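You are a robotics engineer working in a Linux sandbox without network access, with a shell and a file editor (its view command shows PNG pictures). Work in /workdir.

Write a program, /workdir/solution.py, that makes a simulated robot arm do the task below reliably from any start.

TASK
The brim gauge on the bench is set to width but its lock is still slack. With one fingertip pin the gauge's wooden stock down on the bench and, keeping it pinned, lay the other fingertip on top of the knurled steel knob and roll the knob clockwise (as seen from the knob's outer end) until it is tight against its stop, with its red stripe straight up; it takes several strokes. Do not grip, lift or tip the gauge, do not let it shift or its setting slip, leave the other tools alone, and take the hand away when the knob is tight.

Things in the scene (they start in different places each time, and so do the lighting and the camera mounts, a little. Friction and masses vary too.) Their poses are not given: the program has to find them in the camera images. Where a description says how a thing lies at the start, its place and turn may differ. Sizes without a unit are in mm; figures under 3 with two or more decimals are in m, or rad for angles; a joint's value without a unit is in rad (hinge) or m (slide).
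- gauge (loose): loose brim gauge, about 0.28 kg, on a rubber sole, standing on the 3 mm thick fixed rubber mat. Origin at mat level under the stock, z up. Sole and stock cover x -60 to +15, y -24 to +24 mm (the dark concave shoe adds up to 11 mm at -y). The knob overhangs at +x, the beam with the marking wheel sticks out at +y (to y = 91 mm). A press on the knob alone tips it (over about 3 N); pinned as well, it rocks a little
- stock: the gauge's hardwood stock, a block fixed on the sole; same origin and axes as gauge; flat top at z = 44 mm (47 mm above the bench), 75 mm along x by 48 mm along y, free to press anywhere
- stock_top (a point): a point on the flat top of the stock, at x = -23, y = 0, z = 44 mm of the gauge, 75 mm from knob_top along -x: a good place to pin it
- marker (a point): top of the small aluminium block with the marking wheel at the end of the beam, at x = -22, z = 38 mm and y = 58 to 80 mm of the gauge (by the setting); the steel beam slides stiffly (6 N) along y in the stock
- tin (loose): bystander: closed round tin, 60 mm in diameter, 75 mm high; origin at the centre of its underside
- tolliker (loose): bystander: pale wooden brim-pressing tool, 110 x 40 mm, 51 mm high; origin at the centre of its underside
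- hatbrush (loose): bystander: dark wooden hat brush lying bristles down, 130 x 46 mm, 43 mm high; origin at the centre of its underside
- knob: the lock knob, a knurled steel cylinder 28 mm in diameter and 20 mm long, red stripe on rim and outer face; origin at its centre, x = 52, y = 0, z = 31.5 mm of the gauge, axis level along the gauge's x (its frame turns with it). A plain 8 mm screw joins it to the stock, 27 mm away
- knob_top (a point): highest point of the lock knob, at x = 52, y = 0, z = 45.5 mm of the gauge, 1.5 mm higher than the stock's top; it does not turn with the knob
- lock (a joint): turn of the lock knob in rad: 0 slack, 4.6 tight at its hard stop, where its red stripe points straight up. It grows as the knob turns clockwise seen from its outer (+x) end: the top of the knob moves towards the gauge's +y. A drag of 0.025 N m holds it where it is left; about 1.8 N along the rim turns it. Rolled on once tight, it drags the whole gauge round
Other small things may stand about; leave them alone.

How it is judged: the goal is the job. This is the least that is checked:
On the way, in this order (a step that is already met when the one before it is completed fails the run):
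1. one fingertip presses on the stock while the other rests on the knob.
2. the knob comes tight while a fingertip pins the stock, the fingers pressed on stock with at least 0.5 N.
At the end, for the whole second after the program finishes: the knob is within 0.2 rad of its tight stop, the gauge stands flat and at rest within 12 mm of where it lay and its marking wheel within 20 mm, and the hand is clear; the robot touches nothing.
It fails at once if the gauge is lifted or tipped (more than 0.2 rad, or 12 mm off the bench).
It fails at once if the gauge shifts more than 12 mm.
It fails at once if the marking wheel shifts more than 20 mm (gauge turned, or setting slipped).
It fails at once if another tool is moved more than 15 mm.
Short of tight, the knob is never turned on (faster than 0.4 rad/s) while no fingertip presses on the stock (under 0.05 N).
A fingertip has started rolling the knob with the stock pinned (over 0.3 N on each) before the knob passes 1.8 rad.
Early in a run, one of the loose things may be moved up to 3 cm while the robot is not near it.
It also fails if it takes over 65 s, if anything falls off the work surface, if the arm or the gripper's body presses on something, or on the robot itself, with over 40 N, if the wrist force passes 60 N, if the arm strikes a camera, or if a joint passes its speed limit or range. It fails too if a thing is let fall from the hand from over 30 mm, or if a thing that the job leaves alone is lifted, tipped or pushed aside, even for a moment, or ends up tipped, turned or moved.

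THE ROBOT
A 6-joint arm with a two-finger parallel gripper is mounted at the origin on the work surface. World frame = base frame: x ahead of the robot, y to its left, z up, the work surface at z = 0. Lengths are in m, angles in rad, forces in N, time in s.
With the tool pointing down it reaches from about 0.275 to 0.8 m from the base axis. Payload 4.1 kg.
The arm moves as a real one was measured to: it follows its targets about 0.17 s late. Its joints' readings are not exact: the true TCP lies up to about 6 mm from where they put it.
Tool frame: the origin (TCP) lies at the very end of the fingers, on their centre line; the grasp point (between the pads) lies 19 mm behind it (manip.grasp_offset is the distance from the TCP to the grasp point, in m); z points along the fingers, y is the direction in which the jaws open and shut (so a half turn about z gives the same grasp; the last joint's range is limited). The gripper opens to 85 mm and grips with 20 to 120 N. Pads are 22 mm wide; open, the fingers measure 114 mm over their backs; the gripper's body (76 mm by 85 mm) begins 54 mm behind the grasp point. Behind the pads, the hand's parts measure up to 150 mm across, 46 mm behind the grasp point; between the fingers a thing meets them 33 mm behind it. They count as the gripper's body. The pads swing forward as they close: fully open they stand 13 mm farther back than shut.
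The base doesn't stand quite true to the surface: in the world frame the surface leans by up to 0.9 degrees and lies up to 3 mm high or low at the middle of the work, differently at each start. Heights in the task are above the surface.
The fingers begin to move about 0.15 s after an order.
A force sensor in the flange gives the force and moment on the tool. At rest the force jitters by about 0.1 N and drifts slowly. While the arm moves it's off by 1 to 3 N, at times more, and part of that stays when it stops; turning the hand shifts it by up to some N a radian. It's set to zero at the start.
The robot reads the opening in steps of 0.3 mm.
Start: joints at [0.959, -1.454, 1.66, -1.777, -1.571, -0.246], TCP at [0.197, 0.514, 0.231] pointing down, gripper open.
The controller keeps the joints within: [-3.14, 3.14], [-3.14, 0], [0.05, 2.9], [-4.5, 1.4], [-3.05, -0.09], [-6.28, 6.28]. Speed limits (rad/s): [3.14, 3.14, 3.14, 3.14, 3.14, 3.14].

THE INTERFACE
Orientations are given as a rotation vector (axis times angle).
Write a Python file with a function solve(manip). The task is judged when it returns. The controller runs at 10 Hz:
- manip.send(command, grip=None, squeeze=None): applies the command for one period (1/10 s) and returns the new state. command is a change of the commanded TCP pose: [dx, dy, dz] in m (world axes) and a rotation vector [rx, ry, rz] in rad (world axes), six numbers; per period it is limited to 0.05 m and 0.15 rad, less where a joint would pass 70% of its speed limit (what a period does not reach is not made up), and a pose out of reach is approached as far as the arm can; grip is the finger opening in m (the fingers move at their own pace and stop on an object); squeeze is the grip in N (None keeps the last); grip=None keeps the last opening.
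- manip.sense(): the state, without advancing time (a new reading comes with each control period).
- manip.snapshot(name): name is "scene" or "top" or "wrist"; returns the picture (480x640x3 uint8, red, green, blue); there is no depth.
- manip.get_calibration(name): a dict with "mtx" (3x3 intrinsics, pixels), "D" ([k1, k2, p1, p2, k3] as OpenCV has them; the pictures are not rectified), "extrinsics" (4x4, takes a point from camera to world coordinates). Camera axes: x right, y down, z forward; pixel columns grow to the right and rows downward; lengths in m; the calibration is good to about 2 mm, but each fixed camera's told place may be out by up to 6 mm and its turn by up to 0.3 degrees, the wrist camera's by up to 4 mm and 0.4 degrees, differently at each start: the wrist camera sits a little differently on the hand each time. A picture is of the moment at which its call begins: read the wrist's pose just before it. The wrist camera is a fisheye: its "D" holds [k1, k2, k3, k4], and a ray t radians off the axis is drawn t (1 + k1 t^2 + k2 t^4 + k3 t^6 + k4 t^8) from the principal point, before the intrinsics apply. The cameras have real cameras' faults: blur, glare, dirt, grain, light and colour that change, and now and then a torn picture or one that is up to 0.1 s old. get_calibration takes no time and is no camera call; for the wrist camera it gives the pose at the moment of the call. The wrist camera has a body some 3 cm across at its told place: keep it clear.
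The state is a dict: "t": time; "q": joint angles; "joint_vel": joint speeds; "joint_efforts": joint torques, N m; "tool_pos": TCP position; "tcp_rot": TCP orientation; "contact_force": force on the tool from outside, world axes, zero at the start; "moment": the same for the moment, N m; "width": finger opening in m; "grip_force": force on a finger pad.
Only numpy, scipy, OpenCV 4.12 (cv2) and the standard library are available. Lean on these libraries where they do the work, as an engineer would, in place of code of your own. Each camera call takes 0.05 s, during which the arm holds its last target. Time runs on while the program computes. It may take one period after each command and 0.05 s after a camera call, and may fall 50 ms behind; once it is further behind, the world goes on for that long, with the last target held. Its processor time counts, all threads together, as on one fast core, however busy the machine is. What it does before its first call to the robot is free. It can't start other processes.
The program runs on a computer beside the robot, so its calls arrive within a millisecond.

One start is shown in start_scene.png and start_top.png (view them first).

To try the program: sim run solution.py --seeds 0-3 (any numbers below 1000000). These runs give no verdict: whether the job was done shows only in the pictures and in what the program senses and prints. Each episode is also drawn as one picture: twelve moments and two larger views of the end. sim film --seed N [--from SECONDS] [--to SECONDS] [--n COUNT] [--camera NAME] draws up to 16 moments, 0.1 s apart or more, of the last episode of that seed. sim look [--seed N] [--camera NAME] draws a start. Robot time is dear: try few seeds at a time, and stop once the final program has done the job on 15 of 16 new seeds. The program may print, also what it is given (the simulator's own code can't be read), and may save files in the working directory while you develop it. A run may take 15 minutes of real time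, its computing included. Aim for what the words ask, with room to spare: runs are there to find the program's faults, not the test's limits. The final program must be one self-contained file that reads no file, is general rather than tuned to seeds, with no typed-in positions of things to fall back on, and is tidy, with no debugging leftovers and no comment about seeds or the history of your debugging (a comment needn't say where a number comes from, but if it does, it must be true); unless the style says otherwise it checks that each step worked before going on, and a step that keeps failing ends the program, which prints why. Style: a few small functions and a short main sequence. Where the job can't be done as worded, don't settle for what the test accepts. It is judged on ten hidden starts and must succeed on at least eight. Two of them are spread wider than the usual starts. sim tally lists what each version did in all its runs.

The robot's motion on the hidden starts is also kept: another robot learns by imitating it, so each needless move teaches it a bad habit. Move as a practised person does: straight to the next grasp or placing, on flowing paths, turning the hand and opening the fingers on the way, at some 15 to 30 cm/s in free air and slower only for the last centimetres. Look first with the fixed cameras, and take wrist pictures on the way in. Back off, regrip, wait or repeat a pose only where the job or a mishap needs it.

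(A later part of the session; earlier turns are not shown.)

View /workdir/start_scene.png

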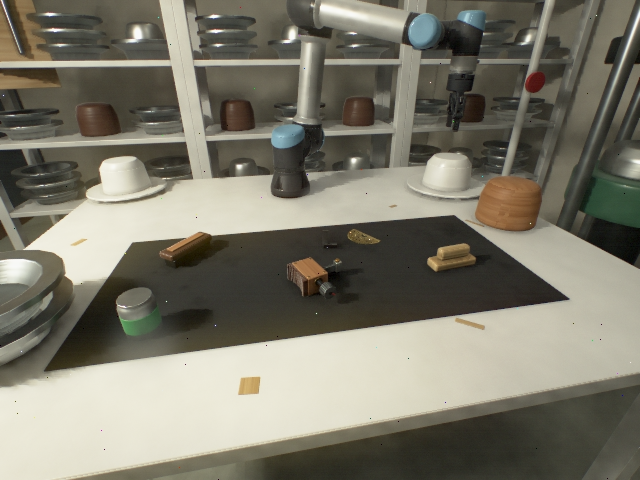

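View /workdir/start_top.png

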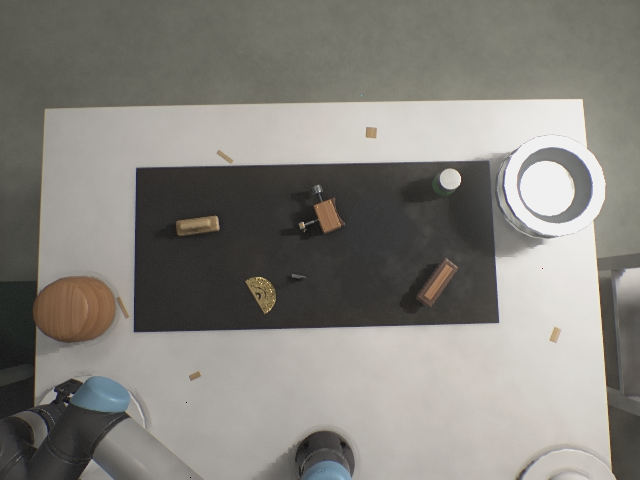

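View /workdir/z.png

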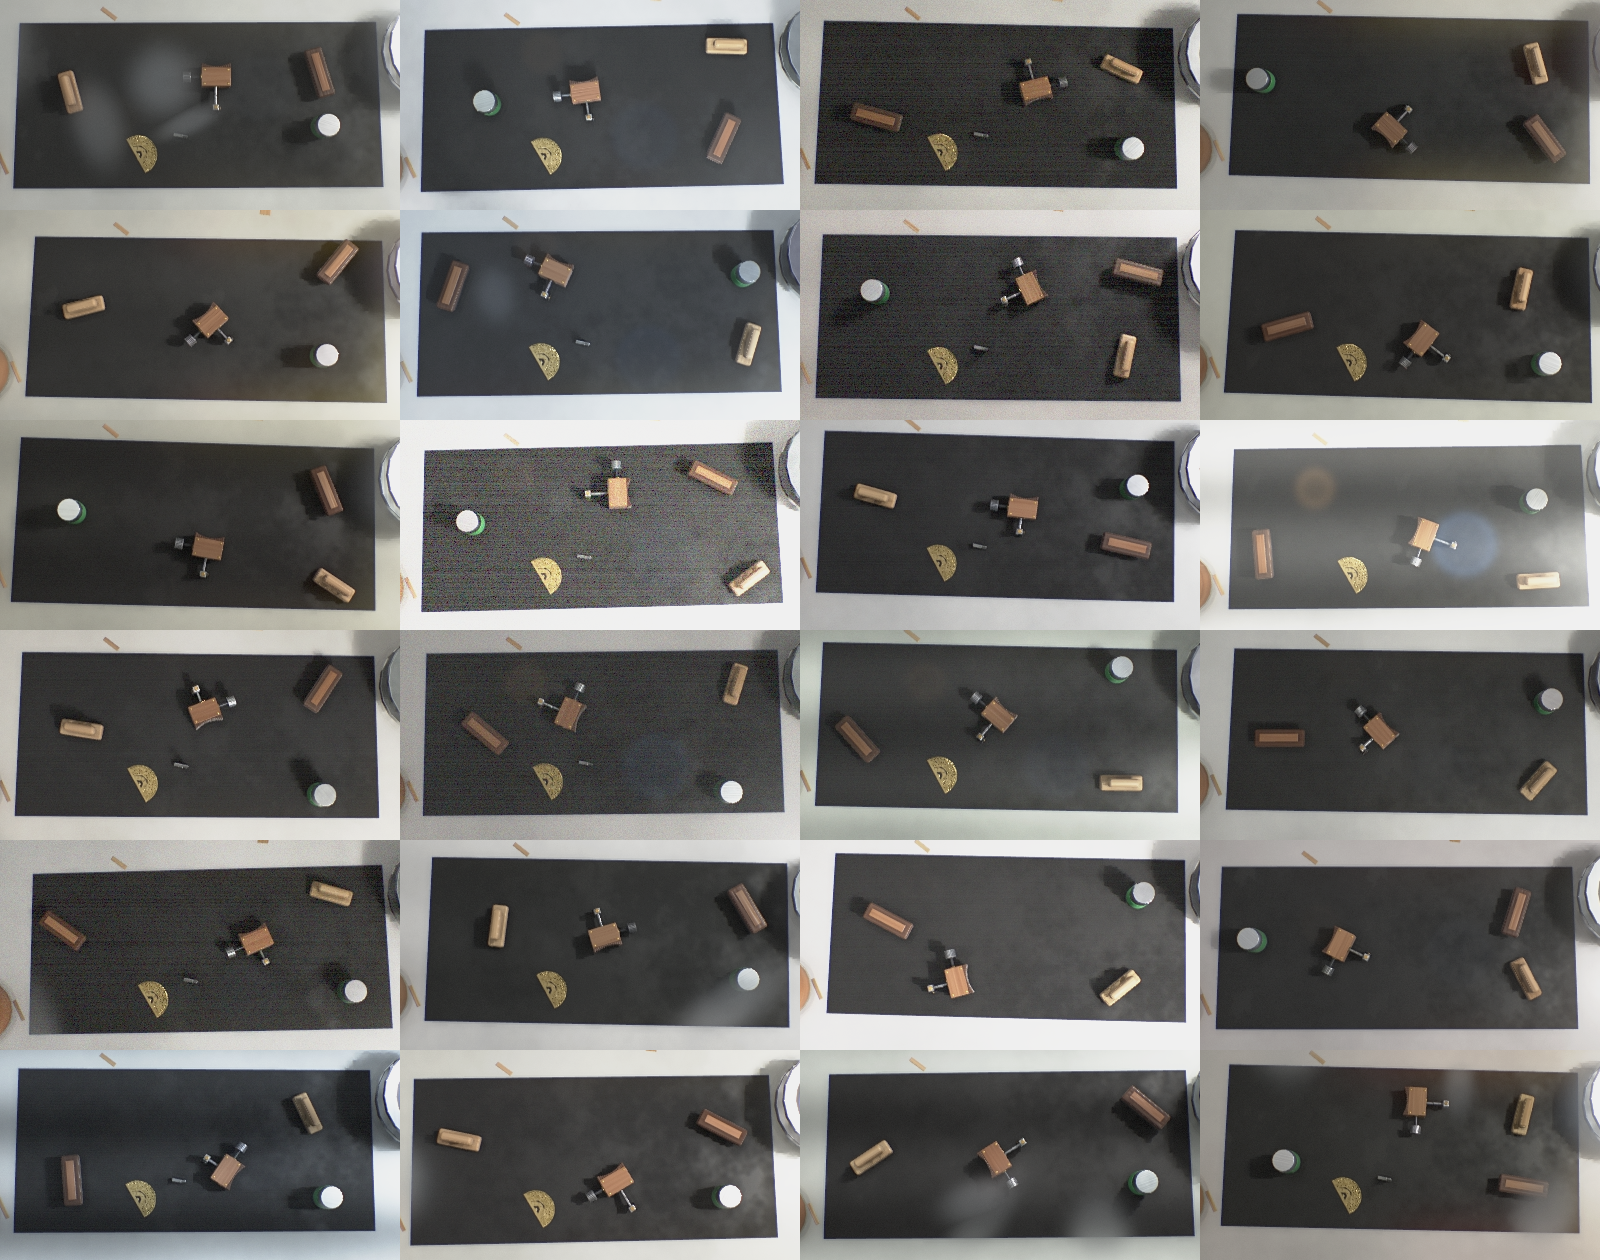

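```bash
cd /workdir; cat > vis.py <<'E'
import cv2
import numpy as np
from scipy.spatial.transform import Rotation as Rot
cv2.setNumThreads(1)
TOP_Z = 0.047
STOCK = np.array([0.075, 0.048])

def rot2(a):
    return np.array([[np.cos(a), -np.sin(a)], [np.sin(a), np.cos(a)]])

def project(cal, pts):
    pts = np.asarray(pts, float)
    T = cal["extrinsics"]
    p = (pts.reshape(-1, 3) - T[:3, 3]) @ T[:3, :3]
    K, D = np.asarray(cal["mtx"], float), np.asarray(cal["D"], float)
    if len(D) == 4:
        uv = cv2.fisheye.distortPoints((p[:, :2] / np.maximum(p[:, 2:], 1e-3))[None], K, D)
    else:
        uv = cv2.projectPoints(p, np.zeros(3), np.zeros(3), K, D)[0]
    return uv.reshape(pts.shape[:-1] + (2,))

def plan_view(img, cal, centre, half, step, z=TOP_Z):
    n = (np.array(half) / step).astype(int) // 4 * 4
    gx, gy = np.meshgrid(*[c + step * np.arange(-k, k + 5, 4) for c, k in zip(centre, n)])
    uv = project(cal, np.dstack([gx, gy, np.full_like(gx, z)])).astype(np.float32)
    ix, iy = np.meshgrid(*[np.arange(2 * k + 1, dtype=np.float32) / 4 for k in n])
    return cv2.remap(img, cv2.remap(uv, ix, iy, cv2.INTER_LINEAR), None, cv2.INTER_LINEAR), centre - n * step

def sample(img, uv):
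    uv = np.asarray(uv, np.float32)
    out = cv2.remap(img, uv.reshape(-1, uv.shape[-2], 2), None, cv2.INTER_LINEAR, borderMode=cv2.BORDER_REPLICATE)
    return out.reshape(uv.shape[:-1] + img.shape[2:])

def warmth(img):
    f = img.astype(np.float32)
    return f[..., 0] - 0.5 * (f[..., 1] + f[..., 2])

def world(pose, pts):
    """pose = x, y, z of the middle of the stock's top, yaw"""
    return np.asarray(pts) @ Rot.from_euler("z", pose[3]).as_matrix().T + pose[:3]

def box(x0, x1, y0, y1, z, n=5):
    gx, gy = np.meshgrid(np.linspace(x0, x1, n), np.linspace(y0, y1, n))
    return np.column_stack([gx.ravel(), gy.ravel(), np.full(n * n, z)])

def metal_score(grey, cal, pose):
    def lit(pts): return sample(grey, project(cal, world(pose, pts))).mean()
    knob = lit(box(.068, .081, -.008, .008, -.002)) - .5 * (lit(box(.066, .083, .024, .032, -.01)) + lit(box(.066, .083, -.032, -.024, -.01)))
    mark = max(lit(box(-.004, .005, y - .004, y + .004, -.006, 3)) for y in np.arange(.056, .084, .004)) - .5 * (lit(box(.018, .026, .055, .085, -.006)) + lit(box(-.026, -.018, .055, .085, -.006)))
    return knob, mark

def search(img, cal, centre, half, step=0.003, dbg=False):
    img = cv2.GaussianBlur(img, (0, 0), 0.7)
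    view, corner = plan_view(img, cal, np.asarray(centre, float), half, step)
    warm = warmth(view)
    r = int(0.06 / step)
    grid = np.dstack(np.meshgrid(*[np.arange(-r, r + 1) * step] * 2))
    yaws = np.arange(0, np.pi, np.pi / 18)
    maps = []
    for yaw in yaws:
        inside = np.clip((STOCK / 2 - np.abs(grid @ rot2(yaw))) / step + 0.5, 0, 1).prod(-1)
        maps.append(cv2.matchTemplate(warm, inside.astype(np.float32), cv2.TM_CCOEFF_NORMED))
    maps = np.array(maps); best = maps.max(0)
    grey = cv2.cvtColor(img, cv2.COLOR_RGB2GRAY).astype(np.float32)
    found = []
    for _ in range(5):
        _, fit, _, (u, v) = cv2.minMaxLoc(best)
        cv2.circle(best, (u, v), r, 0, -1)
        xy = corner + (np.array([u, v]) + r) * step
        for yaw in yaws[maps[:, v, u].argmax()] + np.array([0, np.pi]):
            pose = np.array([*xy, TOP_Z, yaw])
            k, m = metal_score(grey, cal, pose)
            found.append((fit + 0.1 * np.tanh(k / 25) + 0.1 * np.tanh(m / 40), fit, k, m, pose))
    found.sort(key=lambda f: -f[0])
    return found
E
cat > t1.py <<'E'
from vis import *
import pickle,glob,time
np.set_printoptions(precision=3,suppress=True)
cal=pickle.load(open(sorted(glob.glob('data/cap*'))[0],'rb'))['top'][0]
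out=[]
for s in range(36):
    im=cv2.imread(f'looks/top_{s}.png')
    t=time.process_time();f=search(im[...,::-1].copy(),cal,(.55,0),(.33,.48));t=time.process_time()-t
    p=f[0][4]
    o=[g for g in f if np.linalg.norm(g[4][:2]-p[:2])>.01][0]
    print(s,np.array(f[0][:4]),p,'2nd',round(f[1][0],2),'other',np.array(o[:4]),round(t,3))
    c=project(cal,p[:3]).astype(int)
    crop=cv2.resize(im[c[1]-45:c[1]+45,c[0]-45:c[0]+45],None,fx=2,fy=2)
    uv=project(cal,world(p,[[.0375,.024,0],[-.0375,.024,0],[-.0375,-.024,0],[.0375,-.024,0],[.075,0,0]]))
    cv2.polylines(crop,[((uv-c+45.5)*2).astype(np.int32)],True,(0,255,0));out.append(crop)
cv2.imwrite('z.png',cv2.vconcat([cv2.hconcat(out[i:i+9]) for i in range(0,36,9)]))
E
python3 t1.py
```

View /workdir/z.png

```text
0 [ 1.116  0.954 20.308 74.238] [ 0.622 -0.021  0.047  1.571] 2nd 0.96 other [ 0.901  0.86  -0.94  19.081] 0.038
1 [  1.157   0.958 105.053  99.089] [0.583 0.06  0.047 1.745] 2nd 0.98 other [ 0.876  0.785  0.067 60.395] 0.033
2 [ 1.144  0.956 45.22  65.179] [ 0.589 -0.072  0.047  4.887] 2nd 0.94 other [0.858 0.847 1.684 1.592] 0.035
3 [ 1.119  0.944 37.963 49.386] [0.487 0.048 0.047 4.014] 2nd 0.96 other [ 0.81   0.735 25.607 -0.755] 0.035
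4 [ 1.153  0.957 64.25  87.498] [ 0.532 -0.009  0.047  2.269] 2nd 0.96 other [ 0.79   0.674  8.787 46.479] 0.034
5 [ 1.099  0.928 42.457 41.665] [0.667 0.138 0.047 1.047] 2nd 0.93 other [ 0.881  0.85  -0.339 13.667] 0.034
6 [  1.15    0.952 109.954  94.393] [ 0.616 -0.057  0.047  0.349] 2nd 0.96 other [ 0.873  0.842 -3.125 18.624] 0.033
7 [ 1.143  0.951 48.33  79.278] [ 0.484 -0.036  0.047  2.443] 2nd 0.96 other [ 0.853  0.851 -0.439  1.764] 0.035
8 [ 1.154  0.959 57.913 78.786] [0.487 0.003 0.047 1.396] 2nd 0.96 other [ 0.879  0.742 43.354 18.431] 0.035
9 [  1.134   0.934  92.317 124.234] [ 0.631 -0.027  0.047  0.   ] 2nd 0.92 other [ 0.877  0.852 -1.599 12.954] 0.034
10 [ 1.152  0.959 47.702 85.984] [ 0.592 -0.039  0.047  1.396] 2nd 0.97 other [0.887 0.871 1.591 4.156] 0.035
11 [ 1.126  0.931 96.956 76.619] [ 0.52  -0.042  0.047  2.793] 2nd 0.95 other [ 0.905  0.838 -3.025 42.385] 0.033
12 [  1.152   0.952 117.38  132.42 ] [0.61  0.009 0.047 5.061] 2nd 0.96 other [0.888 0.865 2.689 5.058] 0.035
13 [ 1.134  0.944 62.921 62.193] [0.607 0.102 0.047 5.934] 2nd 0.95 other [ 0.869  0.852 -0.009  7.007] 0.034
14 [ 1.143  0.949 60.867 78.394] [0.598 0.027 0.047 0.873] 2nd 0.95 other [ 0.869  0.768  1.454 71.561] 0.035
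15 [ 1.137  0.948 56.971 61.653] [0.559 0.075 0.047 0.698] 2nd 0.95 other [ 0.838  0.746 38.934  0.472] 0.034
16 [ 1.147  0.95  84.358 87.838] [ 0.556 -0.126  0.047  1.92 ] 2nd 0.95 other [ 0.899  0.806  2.185 50.178] 0.036
17 [ 1.122  0.95  30.16  54.287] [0.571 0.009 0.047 5.061] 2nd 0.91 other [0.861 0.853 1.219 1.22 ] 0.034
18 [  1.155   0.956  85.65  111.135] [0.454 0.135 0.047 0.175] 2nd 0.95 other [ 0.812  0.716 26.41   6.952] 0.034
19 [ 1.135  0.948 41.725 68.283] [0.553 0.177 0.047 2.618] 2nd 0.95 other [ 0.794  0.696 35.637  3.693] 0.033
20 [ 1.147  0.95  71.908 82.418] [ 0.505 -0.045  0.047  5.585] 2nd 0.97 other [0.871 0.861 0.946 2.6  ] 0.035
21 [ 1.157  0.961 52.394 95.083] [ 0.478 -0.018  0.047  2.094] 2nd 0.96 other [0.877 0.857 1.929 4.869] 0.034
22 [ 1.154  0.96  58.571 78.417] [0.538 0.033 0.047 3.665] 2nd 0.96 other [ 0.795  0.748 11.823  0.954] 0.034
23 [ 1.118  0.934 84.292 48.504] [ 0.688 -0.027  0.047  3.142] 2nd 0.95 other [0.897 0.87  2.124 7.331] 0.034
24 [ 1.154  0.958 56.269 98.219] [ 0.484 -0.12   0.047  4.189] 2nd 0.97 other [ 0.873  0.755 23.824 18.556] 0.035
25 [ 1.133  0.949 33.283 85.531] [ 0.556 -0.084  0.047  3.665] 2nd 0.94 other [ 0.902  0.869  0.793 12.619] 0.033
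26 [ 1.142  0.957 47.698 57.339] [ 0.517 -0.048  0.047  1.92 ] 2nd 0.96 other [0.874 0.867 1.252 0.633] 0.036
27 [ 1.159  0.961 74.873 95.13 ] [ 0.667 -0.075  0.047  0.349] 2nd 0.96 other [0.875 0.857 0.284 6.728] 0.033
28 [ 1.139  0.959 41.696 52.208] [ 0.628 -0.018  0.047  3.491] 2nd 0.97 other [ 0.902  0.871  0.779 11.651] 0.034
29 [ 1.153  0.955 78.483 97.247] [0.433 0.036 0.047 5.76 ] 2nd 0.96 other [ 0.778  0.764 -5.727 15.573] 0.033
30 [ 1.144  0.948 66.337 85.272] [ 0.628 -0.066  0.047  0.873] 2nd 0.95 other [ 0.9    0.862  0.686 14.988] 0.034
31 [ 1.135  0.944 74.001 62.062] [ 0.592 -0.063  0.047  6.109] 2nd 0.97 other [0.875 0.854 3.943 2.409] 0.034
32 [ 1.122  0.955 47.418 35.087] [0.508 0.063 0.047 5.76 ] 2nd 0.96 other [ 0.765  0.697 17.844  2.698] 0.035
33 [ 1.137  0.943 53.986 82.246] [0.55  0.108 0.047 2.269] 2nd 0.93 other [0.827 0.806 0.926 7.074] 0.033
34 [ 1.134  0.959 26.611 80.088] [0.52  0.06  0.047 4.538] 2nd 1.0 other [ 0.766  0.687  0.823 39.636] 0.034
35 [ 1.144  0.947 69.365 88.848] [0.514 0.09  0.047 2.618] 2nd 0.96 other [ 0.819  0.722 38.722  2.423] 0.034
```

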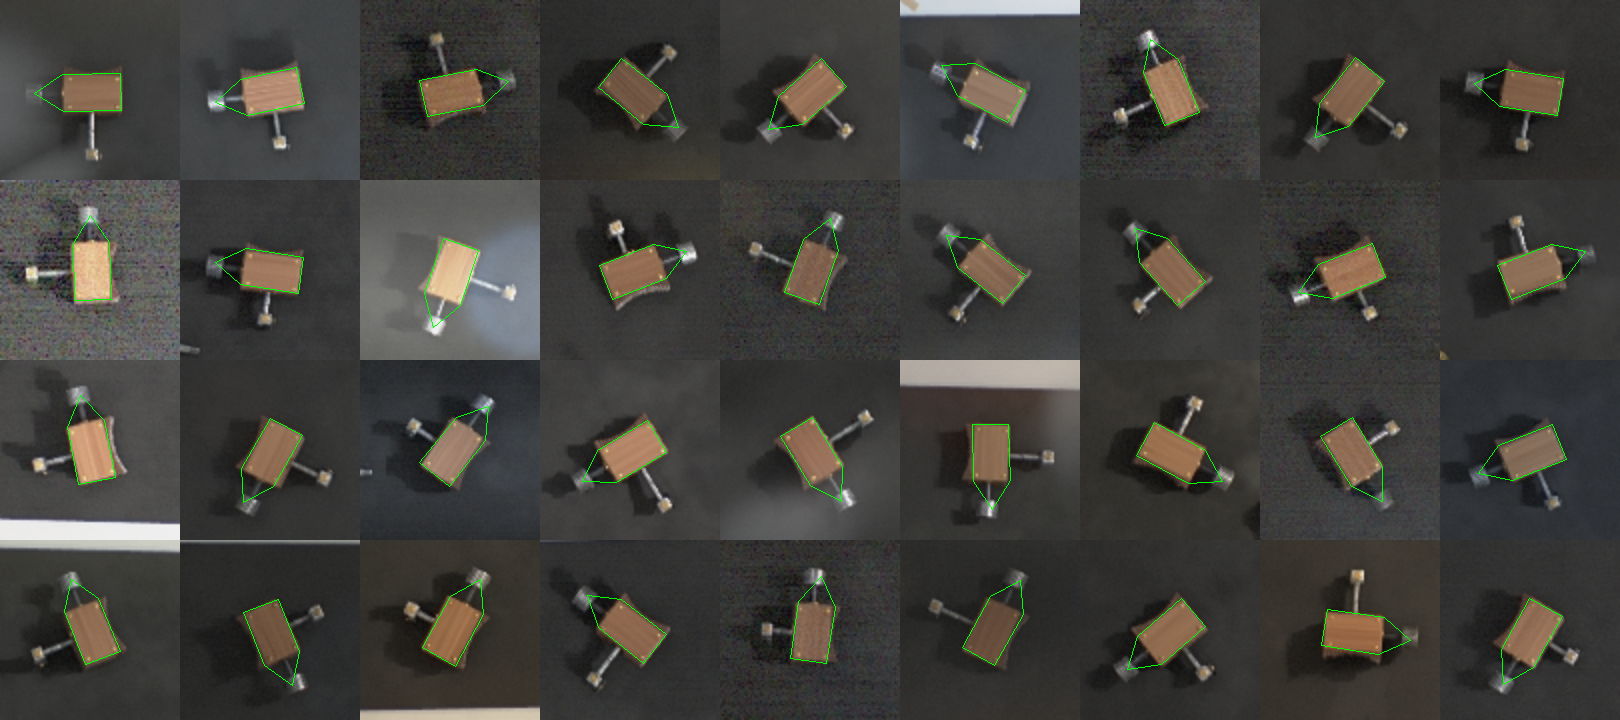

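```bash
cd /workdir; cp vis.py ex1.py; cat >> ex1.py <<'E'
import pickle,time
class Arm:
    def __init__(s,m):
        s.m=m; s.s=m.sense(); s.p=np.array(s.s['tool_pos']); s.R=Rot.from_rotvec(s.s['tcp_rot']); s.log=[]; s.pics=[]; s.tag=''
    def go(s,p,R,grip=None):
        s.s=s.m.send(np.r_[p-s.p,(R*s.R.inv()).as_rotvec()],grip=grip); s.p=np.array(p); s.R=R
        s.log.append((s.tag,s.p.copy(),R.as_rotvec(),s.s))
    def pic(s):
        st=s.m.sense();c=s.m.get_calibration('wrist');s.pics.append((s.tag,st,c,s.m.snapshot('wrist')))
def hand(yaw,tilt=0,swing=0):
    return Rot.from_euler('z',yaw+swing)*Rot.from_euler('y',-tilt)*Rot.from_matrix([[0,-1,0],[-1,0,0],[0,0,-1]])
def solve(m):
    a=Arm(m)
    cal=m.get_calibration('top'); top=m.snapshot('top')
    g=search(top,cal,(.55,0),(.33,.48))[0][4]; print(g)
    PIN=np.array([0,.0375,-.008])
    R1=hand(g[3],0.08); p1=g[:3]+[0,0,.07]-R1.apply(PIN)
    p0,R0=a.p,a.R; rv=(R1*R0.inv()).as_rotvec()
    N=32; a.tag='fly'
    for i in range(1,N+1):
        u=(1-np.cos(np.pi*i/N))/2
        a.go(p0+(p1-p0)*u,Rot.from_rotvec(rv*u)*R0,.067)
        if i in(22,26,29,32): a.pic()
    a.tag='hover'
    for i in range(4): a.go(a.p,a.R)
    a.pic(); a.tag='down'
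    for i in range(5): a.go(a.p-[0,0,.011],a.R)
    for i in range(4): a.go(a.p,a.R)
    a.pic()
    f0=a.s['contact_force'][2]; a.tag='touch'
    for i in range(60):
        a.go(a.p-[0,0,.0006],a.R)
        if a.s['contact_force'][2]-f0>3: break
    a.tag='hold'
    for i in range(6): a.go(a.p,a.R)
    a.pic()
    for k in range(3):
        if a.s['contact_force'][2]-f0>18: break
        a.go(a.p-[0,0,.0004],a.R)
        for i in range(5): a.go(a.p,a.R)
    a.pic(); a.tag='up'
    for i in range(8): a.go(a.p+[0,0,.0004],a.R)
    for i in range(4): a.go(a.p+[0,0,.01],a.R)
    pickle.dump(dict(g=g,log=a.log,pics=a.pics),open(f'/workdir/data/ex1_{time.time():.0f}.pkl','wb'))
    np.set_printoptions(precision=2,suppress=True,linewidth=200)
    for tag,p,r,s in a.log[::1]:
        print(tag,round(s['t'],2),round(p[2]*1e3,2),(s['tool_pos']-p)*1e3,s['contact_force'],np.array(s['moment'])*10,round(s['width']*1e3,1),round(s['grip_force'],1))
E
sim run ex1.py --seeds 0
```

```text
seed 0: ran (10.75 s)
  peaks (forces smoothed over 0.04 s; joint_speed as a share of its limit): {'wrist_N': 22.29, 'joint_speed': 0.22}
  printed:
    [ 0.625      -0.036       0.047       1.57079633]
    fly 0.15 231.01 [-0.92  1.13  0.27] [-0.18  0.26  0.04] [ 0.22  0.17 -0.02] 85.4 0.0
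    fly 0.25 230.16 [-3.28  3.93  0.93] [-0.55  0.17 -0.19] [0.34 0.39 0.01] 79.9 0.0
    fly 0.35 228.73 [-6.23  7.39  1.67] [-0.75  1.09  0.28] [0.33 0.56 0.01] 67.5 0.0
    fly 0.45 226.76 [-9.23 11.09  2.58] [-0.55  0.57  0.2 ] [0.45 0.46 0.06] 66.9 0.0
    fly 0.55 224.26 [-12.22  14.74   3.44] [-0.65  0.87 -0.66] [ 0.4   0.43 -0.01] 66.9 0.0
    fly 0.65 221.25 [-15.08  18.27   4.27] [-0.54  1.48  0.42] [ 0.55  0.3  -0.05] 66.9 0.0
    fly 0.75 217.76 [-17.78  21.64   5.06] [-1.14  0.23  0.56] [ 0.43  0.24 -0.03] 66.9 0.0
    fly 0.85 213.83 [-20.29  24.8    5.81] [ 0.46 -0.25  0.22] [ 0.26 -0.02 -0.03] 66.9 0.0
    fly 0.95 209.5 [-22.61  27.74   6.49] [-0.29 -0.22 -0.39] [ 0.21  0.12 -0.02] 66.9 0.0
    fly 1.05 204.8 [-24.7   30.42   7.11] [ 0.47  0.44 -0.05] [ 0.02 -0.15 -0.  ] 66.9 0.0
    fly 1.15 199.78 [-26.56  32.82   7.66] [ 1.19  0.16 -0.05] [-0.06 -0.27 -0.13] 66.9 0.0
    fly 1.25 194.49 [-28.17  34.92   8.12] [ 0.69 -0.1   0.32] [-0.21 -0.38 -0.11] 66.9 0.0
    fly 1.35 188.97 [-29.52  36.7    8.5 ] [ 0.8   0.46 -1.22] [-0.41 -0.46 -0.07] 66.9 0.0
    fly 1.45 183.3 [-30.6   38.13   8.8 ] [ 1.37 -1.23 -0.22] [-0.52 -0.61 -0.12] 66.9 0.0
    fly 1.55 177.51 [-31.39  39.21   9.03] [1.73 0.28 0.08] [-0.6  -0.79 -0.16] 66.9 0.0
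    fly 1.65 171.66 [-31.89  39.91   9.11] [2.59 0.34 0.34] [-0.7 -1.  -0.2] 66.9 0.0
    fly 1.75 165.82 [-32.08  40.22   9.25] [ 2.11 -0.06 -0.67] [-0.97 -0.84 -0.17] 66.9 0.0
    fly 1.85 160.03 [-32.    40.13   9.23] [ 3.44 -1.47 -0.39] [-1.29 -1.22 -0.33] 66.9 0.0
    fly 1.95 154.35 [-31.6   39.63   9.15] [ 4.14 -1.2  -0.63] [-1.31 -1.23 -0.33] 66.9 0.0
    fly 2.05 148.84 [-30.91  38.73   8.98] [ 4.35 -1.81  0.2 ] [-1.68 -1.4  -0.34] 66.9 0.0
    fly 2.15 143.55 [-29.92  37.44   8.71] [ 2.62 -1.28 -0.34] [-1.79 -1.34 -0.32] 66.9 0.0
    fly 2.25 138.53 [-28.63  35.76   8.37] [ 3.66 -2.45  0.78] [-2.09 -1.4  -0.3 ] 66.9 0.0
    fly 2.4 133.83 [-22.14  27.3    6.34] [ 3.34 -2.22 -0.67] [-1.73 -1.05 -0.4 ] 66.9 0.0
    fly 2.5 129.49 [-23.61  29.11   6.87] [ 3.23 -2.62 -0.35] [-1.95 -1.24 -0.37] 66.9 0.0
    fly 2.6 125.56 [-22.67  27.98   6.65] [ 3.5  -3.74 -0.33] [-2.45 -1.47 -0.49] 66.9 0.0
    fly 2.7 122.07 [-20.71  25.53   6.07] [ 3.89 -2.78 -0.97] [-2.68 -1.58 -0.52] 66.9 0.0
    fly 2.85 119.06 [-14.76  17.96   4.18] [ 3.94 -4.18  0.23] [-2.6  -1.26 -0.53] 66.9 0.0
    fly 2.95 116.56 [-14.48  17.63   4.16] [ 4.29 -3.46  0.62] [-2.51 -1.45 -0.5 ] 66.9 0.0
    fly 3.05 114.59 [-12.44  15.14   3.59] [ 4.68 -4.51  0.17] [-3.03 -1.83 -0.62] 66.9 0.0
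    fly 3.2 113.17 [-7.6   9.13  2.1 ] [ 3.72 -4.26 -0.11] [-2.85 -1.34 -0.6 ] 66.9 0.0
    fly 3.3 112.31 [-5.99  7.21  1.71] [ 4.03 -4.2  -0.54] [-3.01 -1.42 -0.53] 66.9 0.0
    fly 3.4 112.02 [-3.35  4.    0.93] [ 3.73 -4.36  0.18] [-3.09 -1.5  -0.55] 66.9 0.0
    hover 3.55 112.02 [-0.71  0.81  0.16] [ 3.94 -3.94 -0.23] [-2.88 -1.3  -0.58] 66.9 0.0
    hover 3.65 112.02 [-0.23  0.24  0.03] [ 3.83 -4.   -0.41] [-2.9  -1.32 -0.55] 66.9 0.0
    hover 3.75 112.02 [-0.07  0.08  0.01] [ 3.95 -3.92 -0.67] [-2.85 -1.31 -0.52] 66.9 0.0
    hover 3.85 112.02 [-0.02  0.02  0.01] [ 3.8  -4.04 -0.34] [-2.81 -1.23 -0.59] 66.9 0.0
    down 4.0 101.02 [ 0.14 -0.01 10.21] [ 3.51 -3.63  0.78] [-2.61 -1.32 -0.58] 66.9 0.0
    down 4.1 90.02 [ 0.19 -0.03 15.13] [ 4.44 -4.74  0.66] [-2.88 -1.48 -0.65] 66.9 0.0
    down 4.2 79.02 [ 0.16 -0.03 16.67] [ 4.64 -4.59  1.  ] [-2.86 -1.43 -0.66] 66.9 0.0
    down 4.3 68.02 [ 0.13 -0.03 17.07] [ 4.71 -4.55  0.13] [-2.93 -1.55 -0.65] 66.9 0.0
    down 4.4 57.02 [ 0.13 -0.02 17.25] [ 3.76 -4.23  0.24] [-3.   -1.42 -0.68] 66.9 0.0
    down 4.5 57.02 [-0.02 -0.    7.18] [ 4.47 -4.61 -0.51] [-3.   -1.47 -0.64] 66.9 0.0
    down 4.6 57.02 [-0.1   0.01  2.21] [ 4.4  -4.2  -0.07] [-2.95 -1.4  -0.58] 66.9 0.0
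    down 4.7 57.02 [-0.06  0.02  0.64] [ 3.97 -4.25  0.35] [-2.82 -1.36 -0.56] 66.9 0.0
    down 4.8 57.02 [-0.03  0.01  0.19] [ 4.18 -4.31  0.1 ] [-2.88 -1.36 -0.65] 66.9 0.0
    touch 4.95 56.42 [ 0.01 -0.    0.59] [ 4.19 -4.24  0.16] [-2.95 -1.36 -0.61] 66.9 0.0
    touch 5.05 55.82 [ 0.01 -0.    0.84] [ 4.02 -4.47  0.33] [-2.86 -1.38 -0.57] 66.9 0.0
    touch 5.15 55.22 [0.01 0.01 0.92] [ 3.75 -4.59  0.15] [-2.92 -1.32 -0.55] 66.9 0.0
    touch 5.25 54.62 [0.01 0.   0.95] [ 3.89 -5.09  0.46] [-2.96 -1.41 -0.6 ] 66.9 0.0
    touch 5.35 54.02 [0.   0.   0.94] [ 4.25 -4.22  0.62] [-2.85 -1.37 -0.63] 66.9 0.0
    touch 5.45 53.42 [0.   0.   0.95] [ 4.16 -4.6   0.53] [-2.94 -1.43 -0.63] 66.9 0.0
    touch 5.55 52.82 [-0.    0.    0.94] [ 4.38 -4.57  0.62] [-2.92 -1.49 -0.64] 66.9 0.0
    touch 5.65 52.22 [-0.    0.    0.94] [ 3.96 -4.42  0.44] [-2.91 -1.37 -0.59] 66.9 0.0
    touch 5.75 51.62 [0.   0.   0.95] [ 4.52 -4.68  0.33] [-2.96 -1.5  -0.65] 66.9 0.0
    touch 5.85 51.02 [-0.    0.    0.95] [ 4.43 -4.31  0.12] [-2.92 -1.47 -0.57] 66.9 0.0
    touch 5.95 50.42 [0.   0.   0.95] [ 4.74 -4.6   0.2 ] [-2.96 -1.47 -0.71] 66.9 0.0
    touch 6.05 49.82 [0.   0.   0.95] [ 4.3  -4.36  0.31] [-2.82 -1.51 -0.67] 66.9 0.0
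    touch 6.15 49.22 [-0.    0.    0.95] [ 4.59 -4.17  0.06] [-2.81 -1.51 -0.67] 66.9 0.0
    touch 6.25 48.62 [0.   0.01 0.95] [ 4.4  -4.37  0.1 ] [-2.97 -1.56 -0.72] 66.9 0.0
    touch 6.35 48.02 [ 0.05 -0.02  1.03] [ 3.35 -3.83  4.06] [-2.77  1.79 -0.9 ] 66.9 1.9
    hold 6.45 48.02 [ 0.15 -0.05  0.84] [ 0.34 -3.32  9.54] [-2.11  9.71 -1.27] 66.9 4.7
    hold 6.55 48.02 [ 0.19 -0.06  0.79] [-0.58 -3.31 11.26] [-1.9  12.27 -1.4 ] 66.9 5.5
    hold 6.65 48.02 [ 0.2  -0.06  0.78] [-0.9  -3.22 11.55] [-1.95 13.06 -1.51] 66.9 5.7
    hold 6.75 48.02 [ 0.21 -0.07  0.78] [-0.79 -3.01 12.05] [-1.97 13.22 -1.49] 66.9 5.8
    hold 6.85 48.02 [ 0.21 -0.07  0.79] [-0.82 -3.17 11.95] [-1.86 13.25 -1.54] 66.9 5.8
    hold 6.95 48.02 [ 0.21 -0.06  0.78] [-1.03 -3.04 11.98] [-1.91 13.25 -1.47] 66.9 5.8
    hold 7.1 47.62 [ 0.22 -0.07  1.16] [-1.27 -2.85 12.64] [-1.8  14.04 -1.5 ] 66.9 6.2
    hold 7.2 47.62 [ 0.27 -0.08  1.1 ] [-2.25 -2.57 15.03] [-1.5  16.84 -1.62] 66.9 7.4
    hold 7.3 47.62 [ 0.29 -0.08  1.08] [-2.58 -2.61 15.84] [-1.5  17.89 -1.68] 66.9 7.8
    hold 7.4 47.62 [ 0.3  -0.09  1.08] [-2.7  -2.73 16.11] [-1.42 18.19 -1.74] 66.9 7.9
    hold 7.5 47.62 [ 0.3  -0.08  1.08] [-2.69 -2.83 16.13] [-1.44 18.33 -1.75] 66.9 7.9
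    hold 7.6 47.62 [ 0.31 -0.09  1.08] [-2.78 -2.71 16.17] [-1.45 18.32 -1.75] 66.9 7.9
    hold 7.7 47.22 [ 0.32 -0.09  1.46] [-3.02 -2.62 16.94] [-1.39 19.03 -1.78] 66.9 8.3
    hold 7.8 47.22 [ 0.37 -0.11  1.41] [-3.82 -2.13 19.33] [-1.16 21.81 -1.95] 66.9 9.5
    hold 7.9 47.22 [ 0.39 -0.11  1.39] [-4.38 -2.1  20.08] [-1.04 22.87 -2.01] 66.9 9.9
    hold 8.0 47.22 [ 0.4  -0.11  1.38] [-4.41 -2.08 20.41] [-0.99 23.18 -2.04] 66.9 10.0
    hold 8.1 47.22 [ 0.4  -0.11  1.38] [-4.25 -1.94 20.53] [-1.   23.22 -2.04] 66.9 10.1
    hold 8.2 47.22 [ 0.41 -0.11  1.39] [-4.33 -2.23 20.42] [-1.   23.19 -2.02] 66.9 10.1
    up 8.35 47.62 [ 0.4  -0.11  1.  ] [-4.18 -2.36 19.89] [-1.05 22.27 -2.06] 66.9 9.7
    up 8.45 48.02 [ 0.35 -0.09  0.68] [-2.85 -2.42 16.62] [-1.3  18.81 -1.8 ] 66.9 8.0
    up 8.55 48.42 [ 0.25 -0.06  0.37] [-1.32 -2.87 12.31] [-1.66 14.34 -1.57] 66.9 6.1
    up 8.65 48.82 [ 0.15 -0.03  0.06] [ 0.39 -3.53  8.21] [-1.98 10.08 -1.35] 66.9 4.1
    up 8.75 49.22 [ 0.07 -0.02 -0.2 ] [ 2.19 -3.66  4.29] [-2.35  5.03 -1.04] 66.9 2.1
    up 8.85 49.62 [ 0.02 -0.   -0.46] [ 4.09 -3.96  0.86] [-2.68 -0.04 -0.71] 66.9 0.4
    up 8.95 50.02 [ 0.    0.01 -0.6 ] [ 4.16 -4.24  0.14] [-2.94 -1.44 -0.62] 66.9 0.0
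    up 9.05 50.42 [-0.    0.   -0.63] [ 4.14 -4.66 -0.1 ] [-2.94 -1.38 -0.66] 66.9 0.0
    up 9.15 60.42 [-0.12  0.02 -9.53] [ 4.49 -4.29 -0.77] [-2.99 -1.45 -0.6 ] 66.9 0.0
    up 9.25 70.42 [ -0.11   0.02 -13.87] [ 4.35 -4.47 -0.55] [-3.05 -1.47 -0.66] 66.9 0.0
    up 9.35 80.42 [  0.01  -0.   -15.21] [ 5.1  -4.37 -1.08] [-3.03 -1.67 -0.7 ] 66.9 0.0
    up 9.45 90.42 [  0.07  -0.02 -15.61] [ 4.39 -4.37 -0.21] [-3.02 -1.44 -0.65] 66.9 0.0
seed 0 drawn, picture: /workdir/pics/film_3_0.png
1 run
```

```bash
cd /workdir; cat > t2.py <<'E'
from vis import *
import pickle,glob,sys
d=pickle.load(open(sorted(glob.glob('data/ex1*'))[-1],'rb'))
out=[]
for tag,st,c,im in d['pics']:
    im=im[...,::-1].copy()
    uv=project(c,world(d['g'],[[.0375,.024,0],[-.0375,.024,0],[-.0375,-.024,0],[.0375,-.024,0]]))
    cv2.polylines(im,[uv.astype(np.int32)],True,(0,255,0));out.append(im)
cv2.imwrite('z.png',cv2.vconcat([cv2.hconcat([out[i] for i in r]) for r in ((0,1,3),(4,5,7))]))
cv2.imwrite('z2.png',cv2.resize(d['pics'][7][3][180:440,100:560,::-1],None,fx=3,fy=3,interpolation=cv2.INTER_CUBIC))
E
python3 t2.py
```

View /workdir/z.png

View /workdir/z2.png

View /workdir/pics/film_3_0.png

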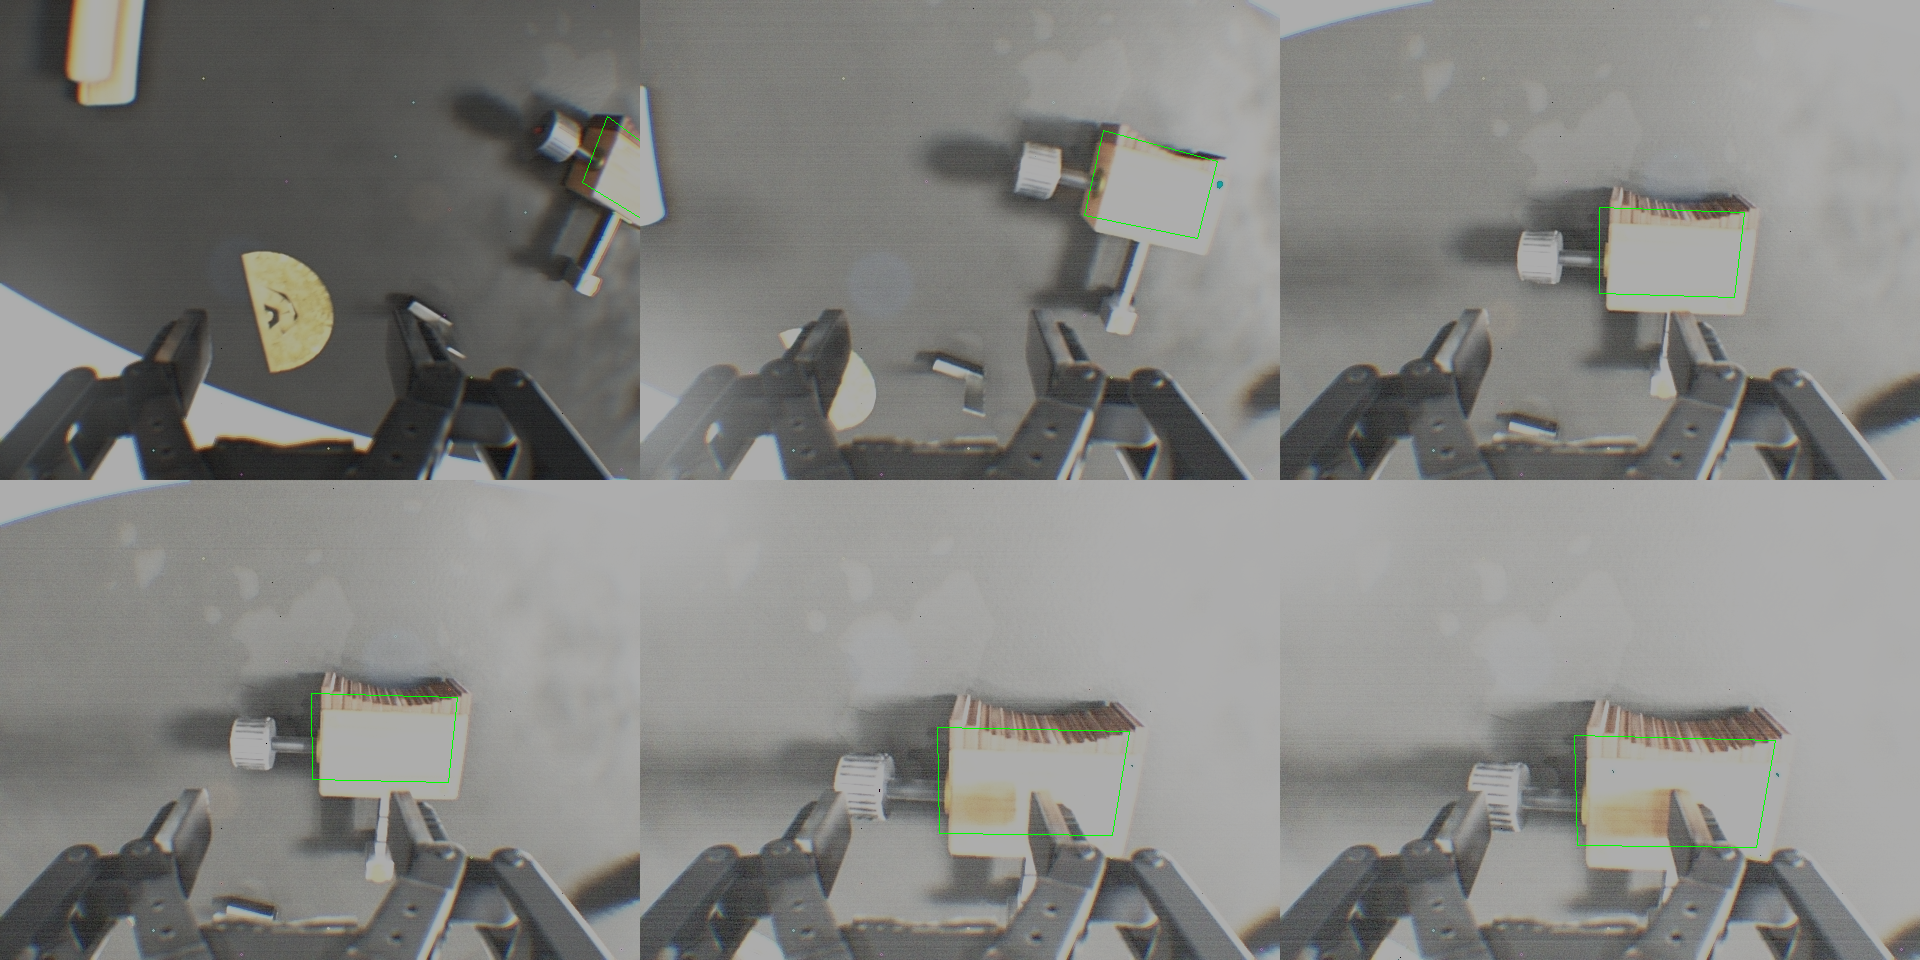

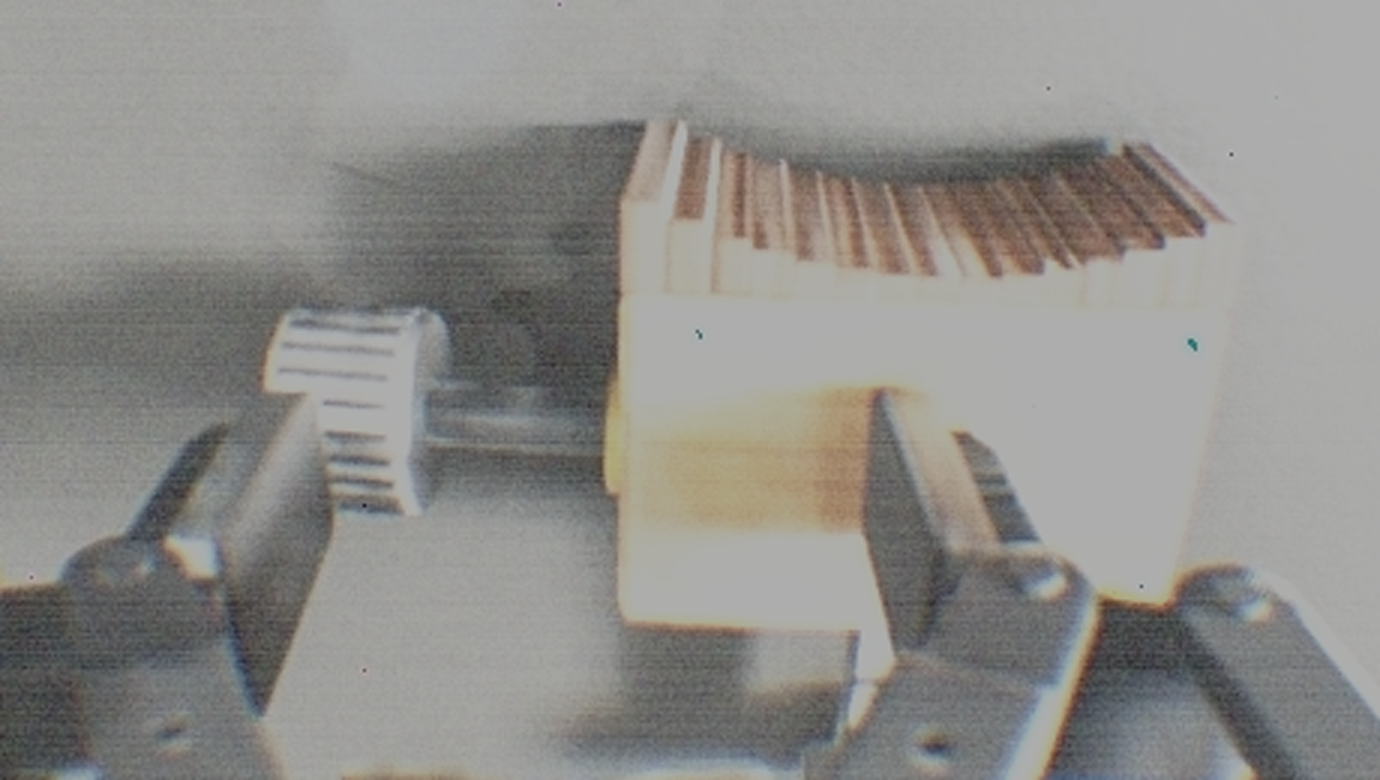

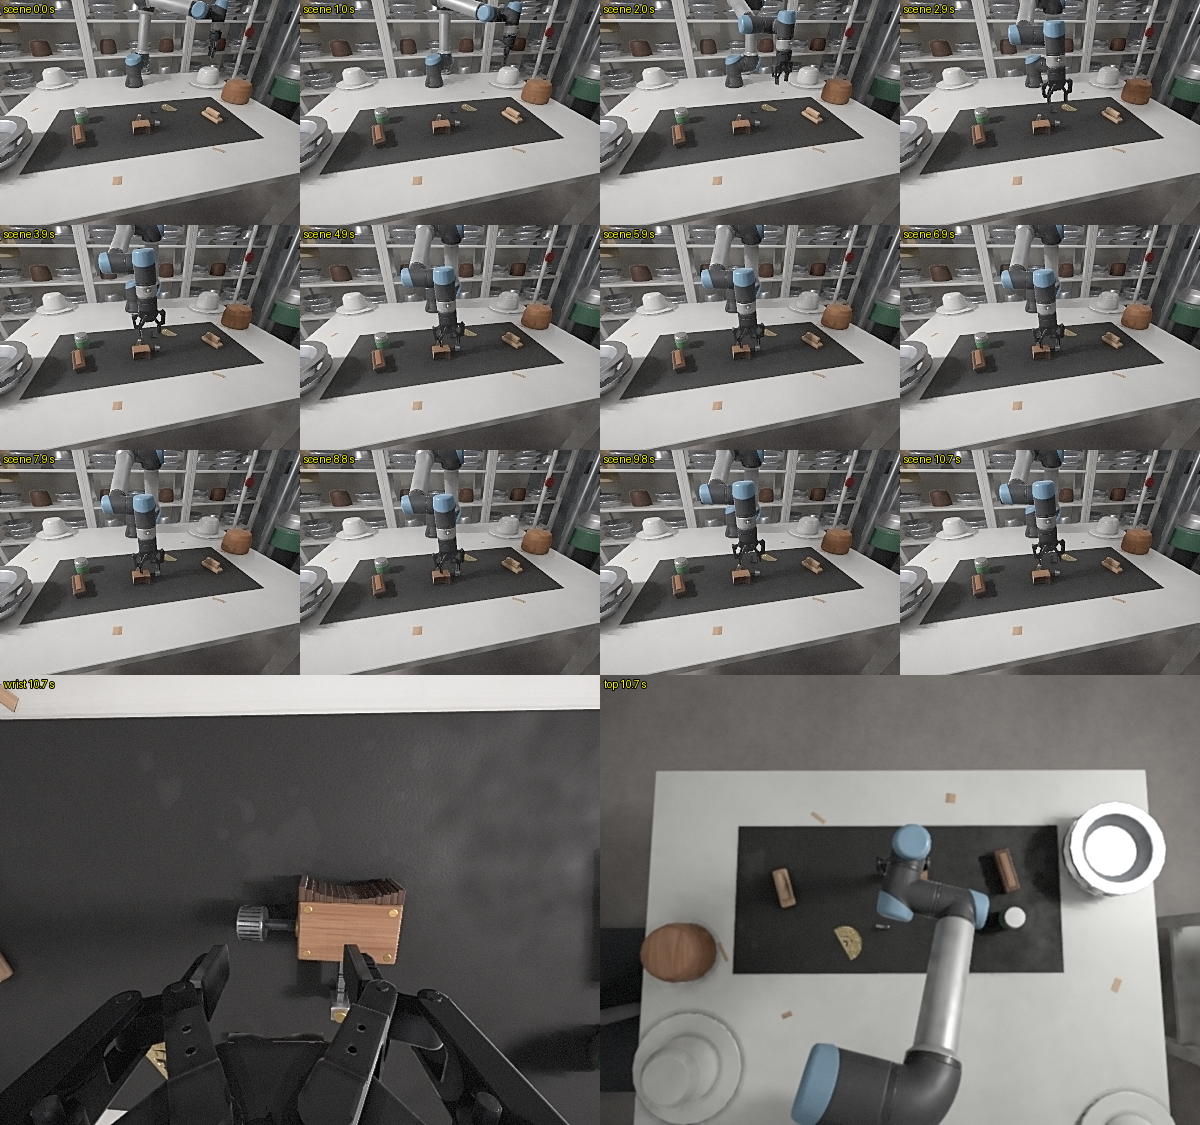

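```bash
cd /workdir; for s in $(seq 0 23); do f=$(sim look --seed $s --camera wrist | awk '{print $2}'); mv $f looks/wrist_$s.png; done; python3 -c "
import cv2
I=[cv2.imread(f'looks/wrist_{i}.png')[270:430,70:530] for i in range(24)]
cv2.imwrite('z.png',cv2.vconcat([cv2.hconcat(I[i:i+4]) for i in range(0,24,4)]))"
cat > ex2.py <<'E'
E
sed '/a.pic(); a.tag=.down./,$d' ex1.py | sed "s/a=Arm(m)/a=Arm(m); a.pic()/; s/if i in(22,26,29,32)/if i in(27,30,32)/; s/0.08); p1/0.05); p1/; s/for i in range(4): a.go(a.p,a.R)/for i in range(2): a.go(a.p,a.R)/" > ex2.py; cat >> ex2.py <<'E'
    a.pic()
    for i in range(4): a.go(a.p-[0,0,.011],a.R)
    for i in range(2): a.go(a.p,a.R)
    a.pic()
    pickle.dump(dict(g=g,log=a.log,pics=a.pics),open(f'/workdir/data/ex2_{time.time():.2f}.pkl','wb'))
E
sim run ex2.py --seeds 1-6
```

View /workdir/z.png

```text
seed 1: ran (5.65 s)
  peaks (forces smoothed over 0.04 s; joint_speed as a share of its limit): {'wrist_N': 0.88, 'joint_speed': 0.18}
  printed:
    [0.583      0.06       0.047      1.74532925]
seed 2: ran (5.65 s)
  peaks (forces smoothed over 0.04 s; joint_speed as a share of its limit): {'wrist_N': 1.16, 'joint_speed': 0.6}
  printed:
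    [ 0.598      -0.084       0.047       5.06145483]
seed 3: ran (5.65 s)
  peaks (forces smoothed over 0.04 s; joint_speed as a share of its limit): {'wrist_N': 0.83, 'joint_speed': 0.4}
  printed:
    [0.469      0.054      0.047      4.01425728]
seed 4: ran (5.65 s)
  peaks (forces smoothed over 0.04 s; joint_speed as a share of its limit): {'wrist_N': 0.91, 'joint_speed': 0.21}
  printed:
    [ 0.538      -0.003       0.047       2.26892803]
seed 5: ran (5.65 s)
  peaks (forces smoothed over 0.04 s; joint_speed as a share of its limit): {'wrist_N': 0.92, 'joint_speed': 0.16}
  printed:
    [0.655      0.123      0.047      1.22173048]
seed 6: ran (5.65 s)
  peaks (forces smoothed over 0.04 s; joint_speed as a share of its limit): {'wrist_N': 1.12, 'joint_speed': 0.23}
  printed:
    [ 0.625      -0.072       0.047       0.52359878]
seed 1 drawn, picture: /workdir/pics/film_9_1.png
seed 2 drawn, picture: /workdir/pics/film_9_2.png
seed 3 drawn, picture: /workdir/pics/film_9_3.png
seed 4 drawn, picture: /workdir/pics/film_9_4.png
seed 5 drawn, picture: /workdir/pics/film_9_5.png
seed 6 drawn, picture: /workdir/pics/film_9_6.png
6 run
```

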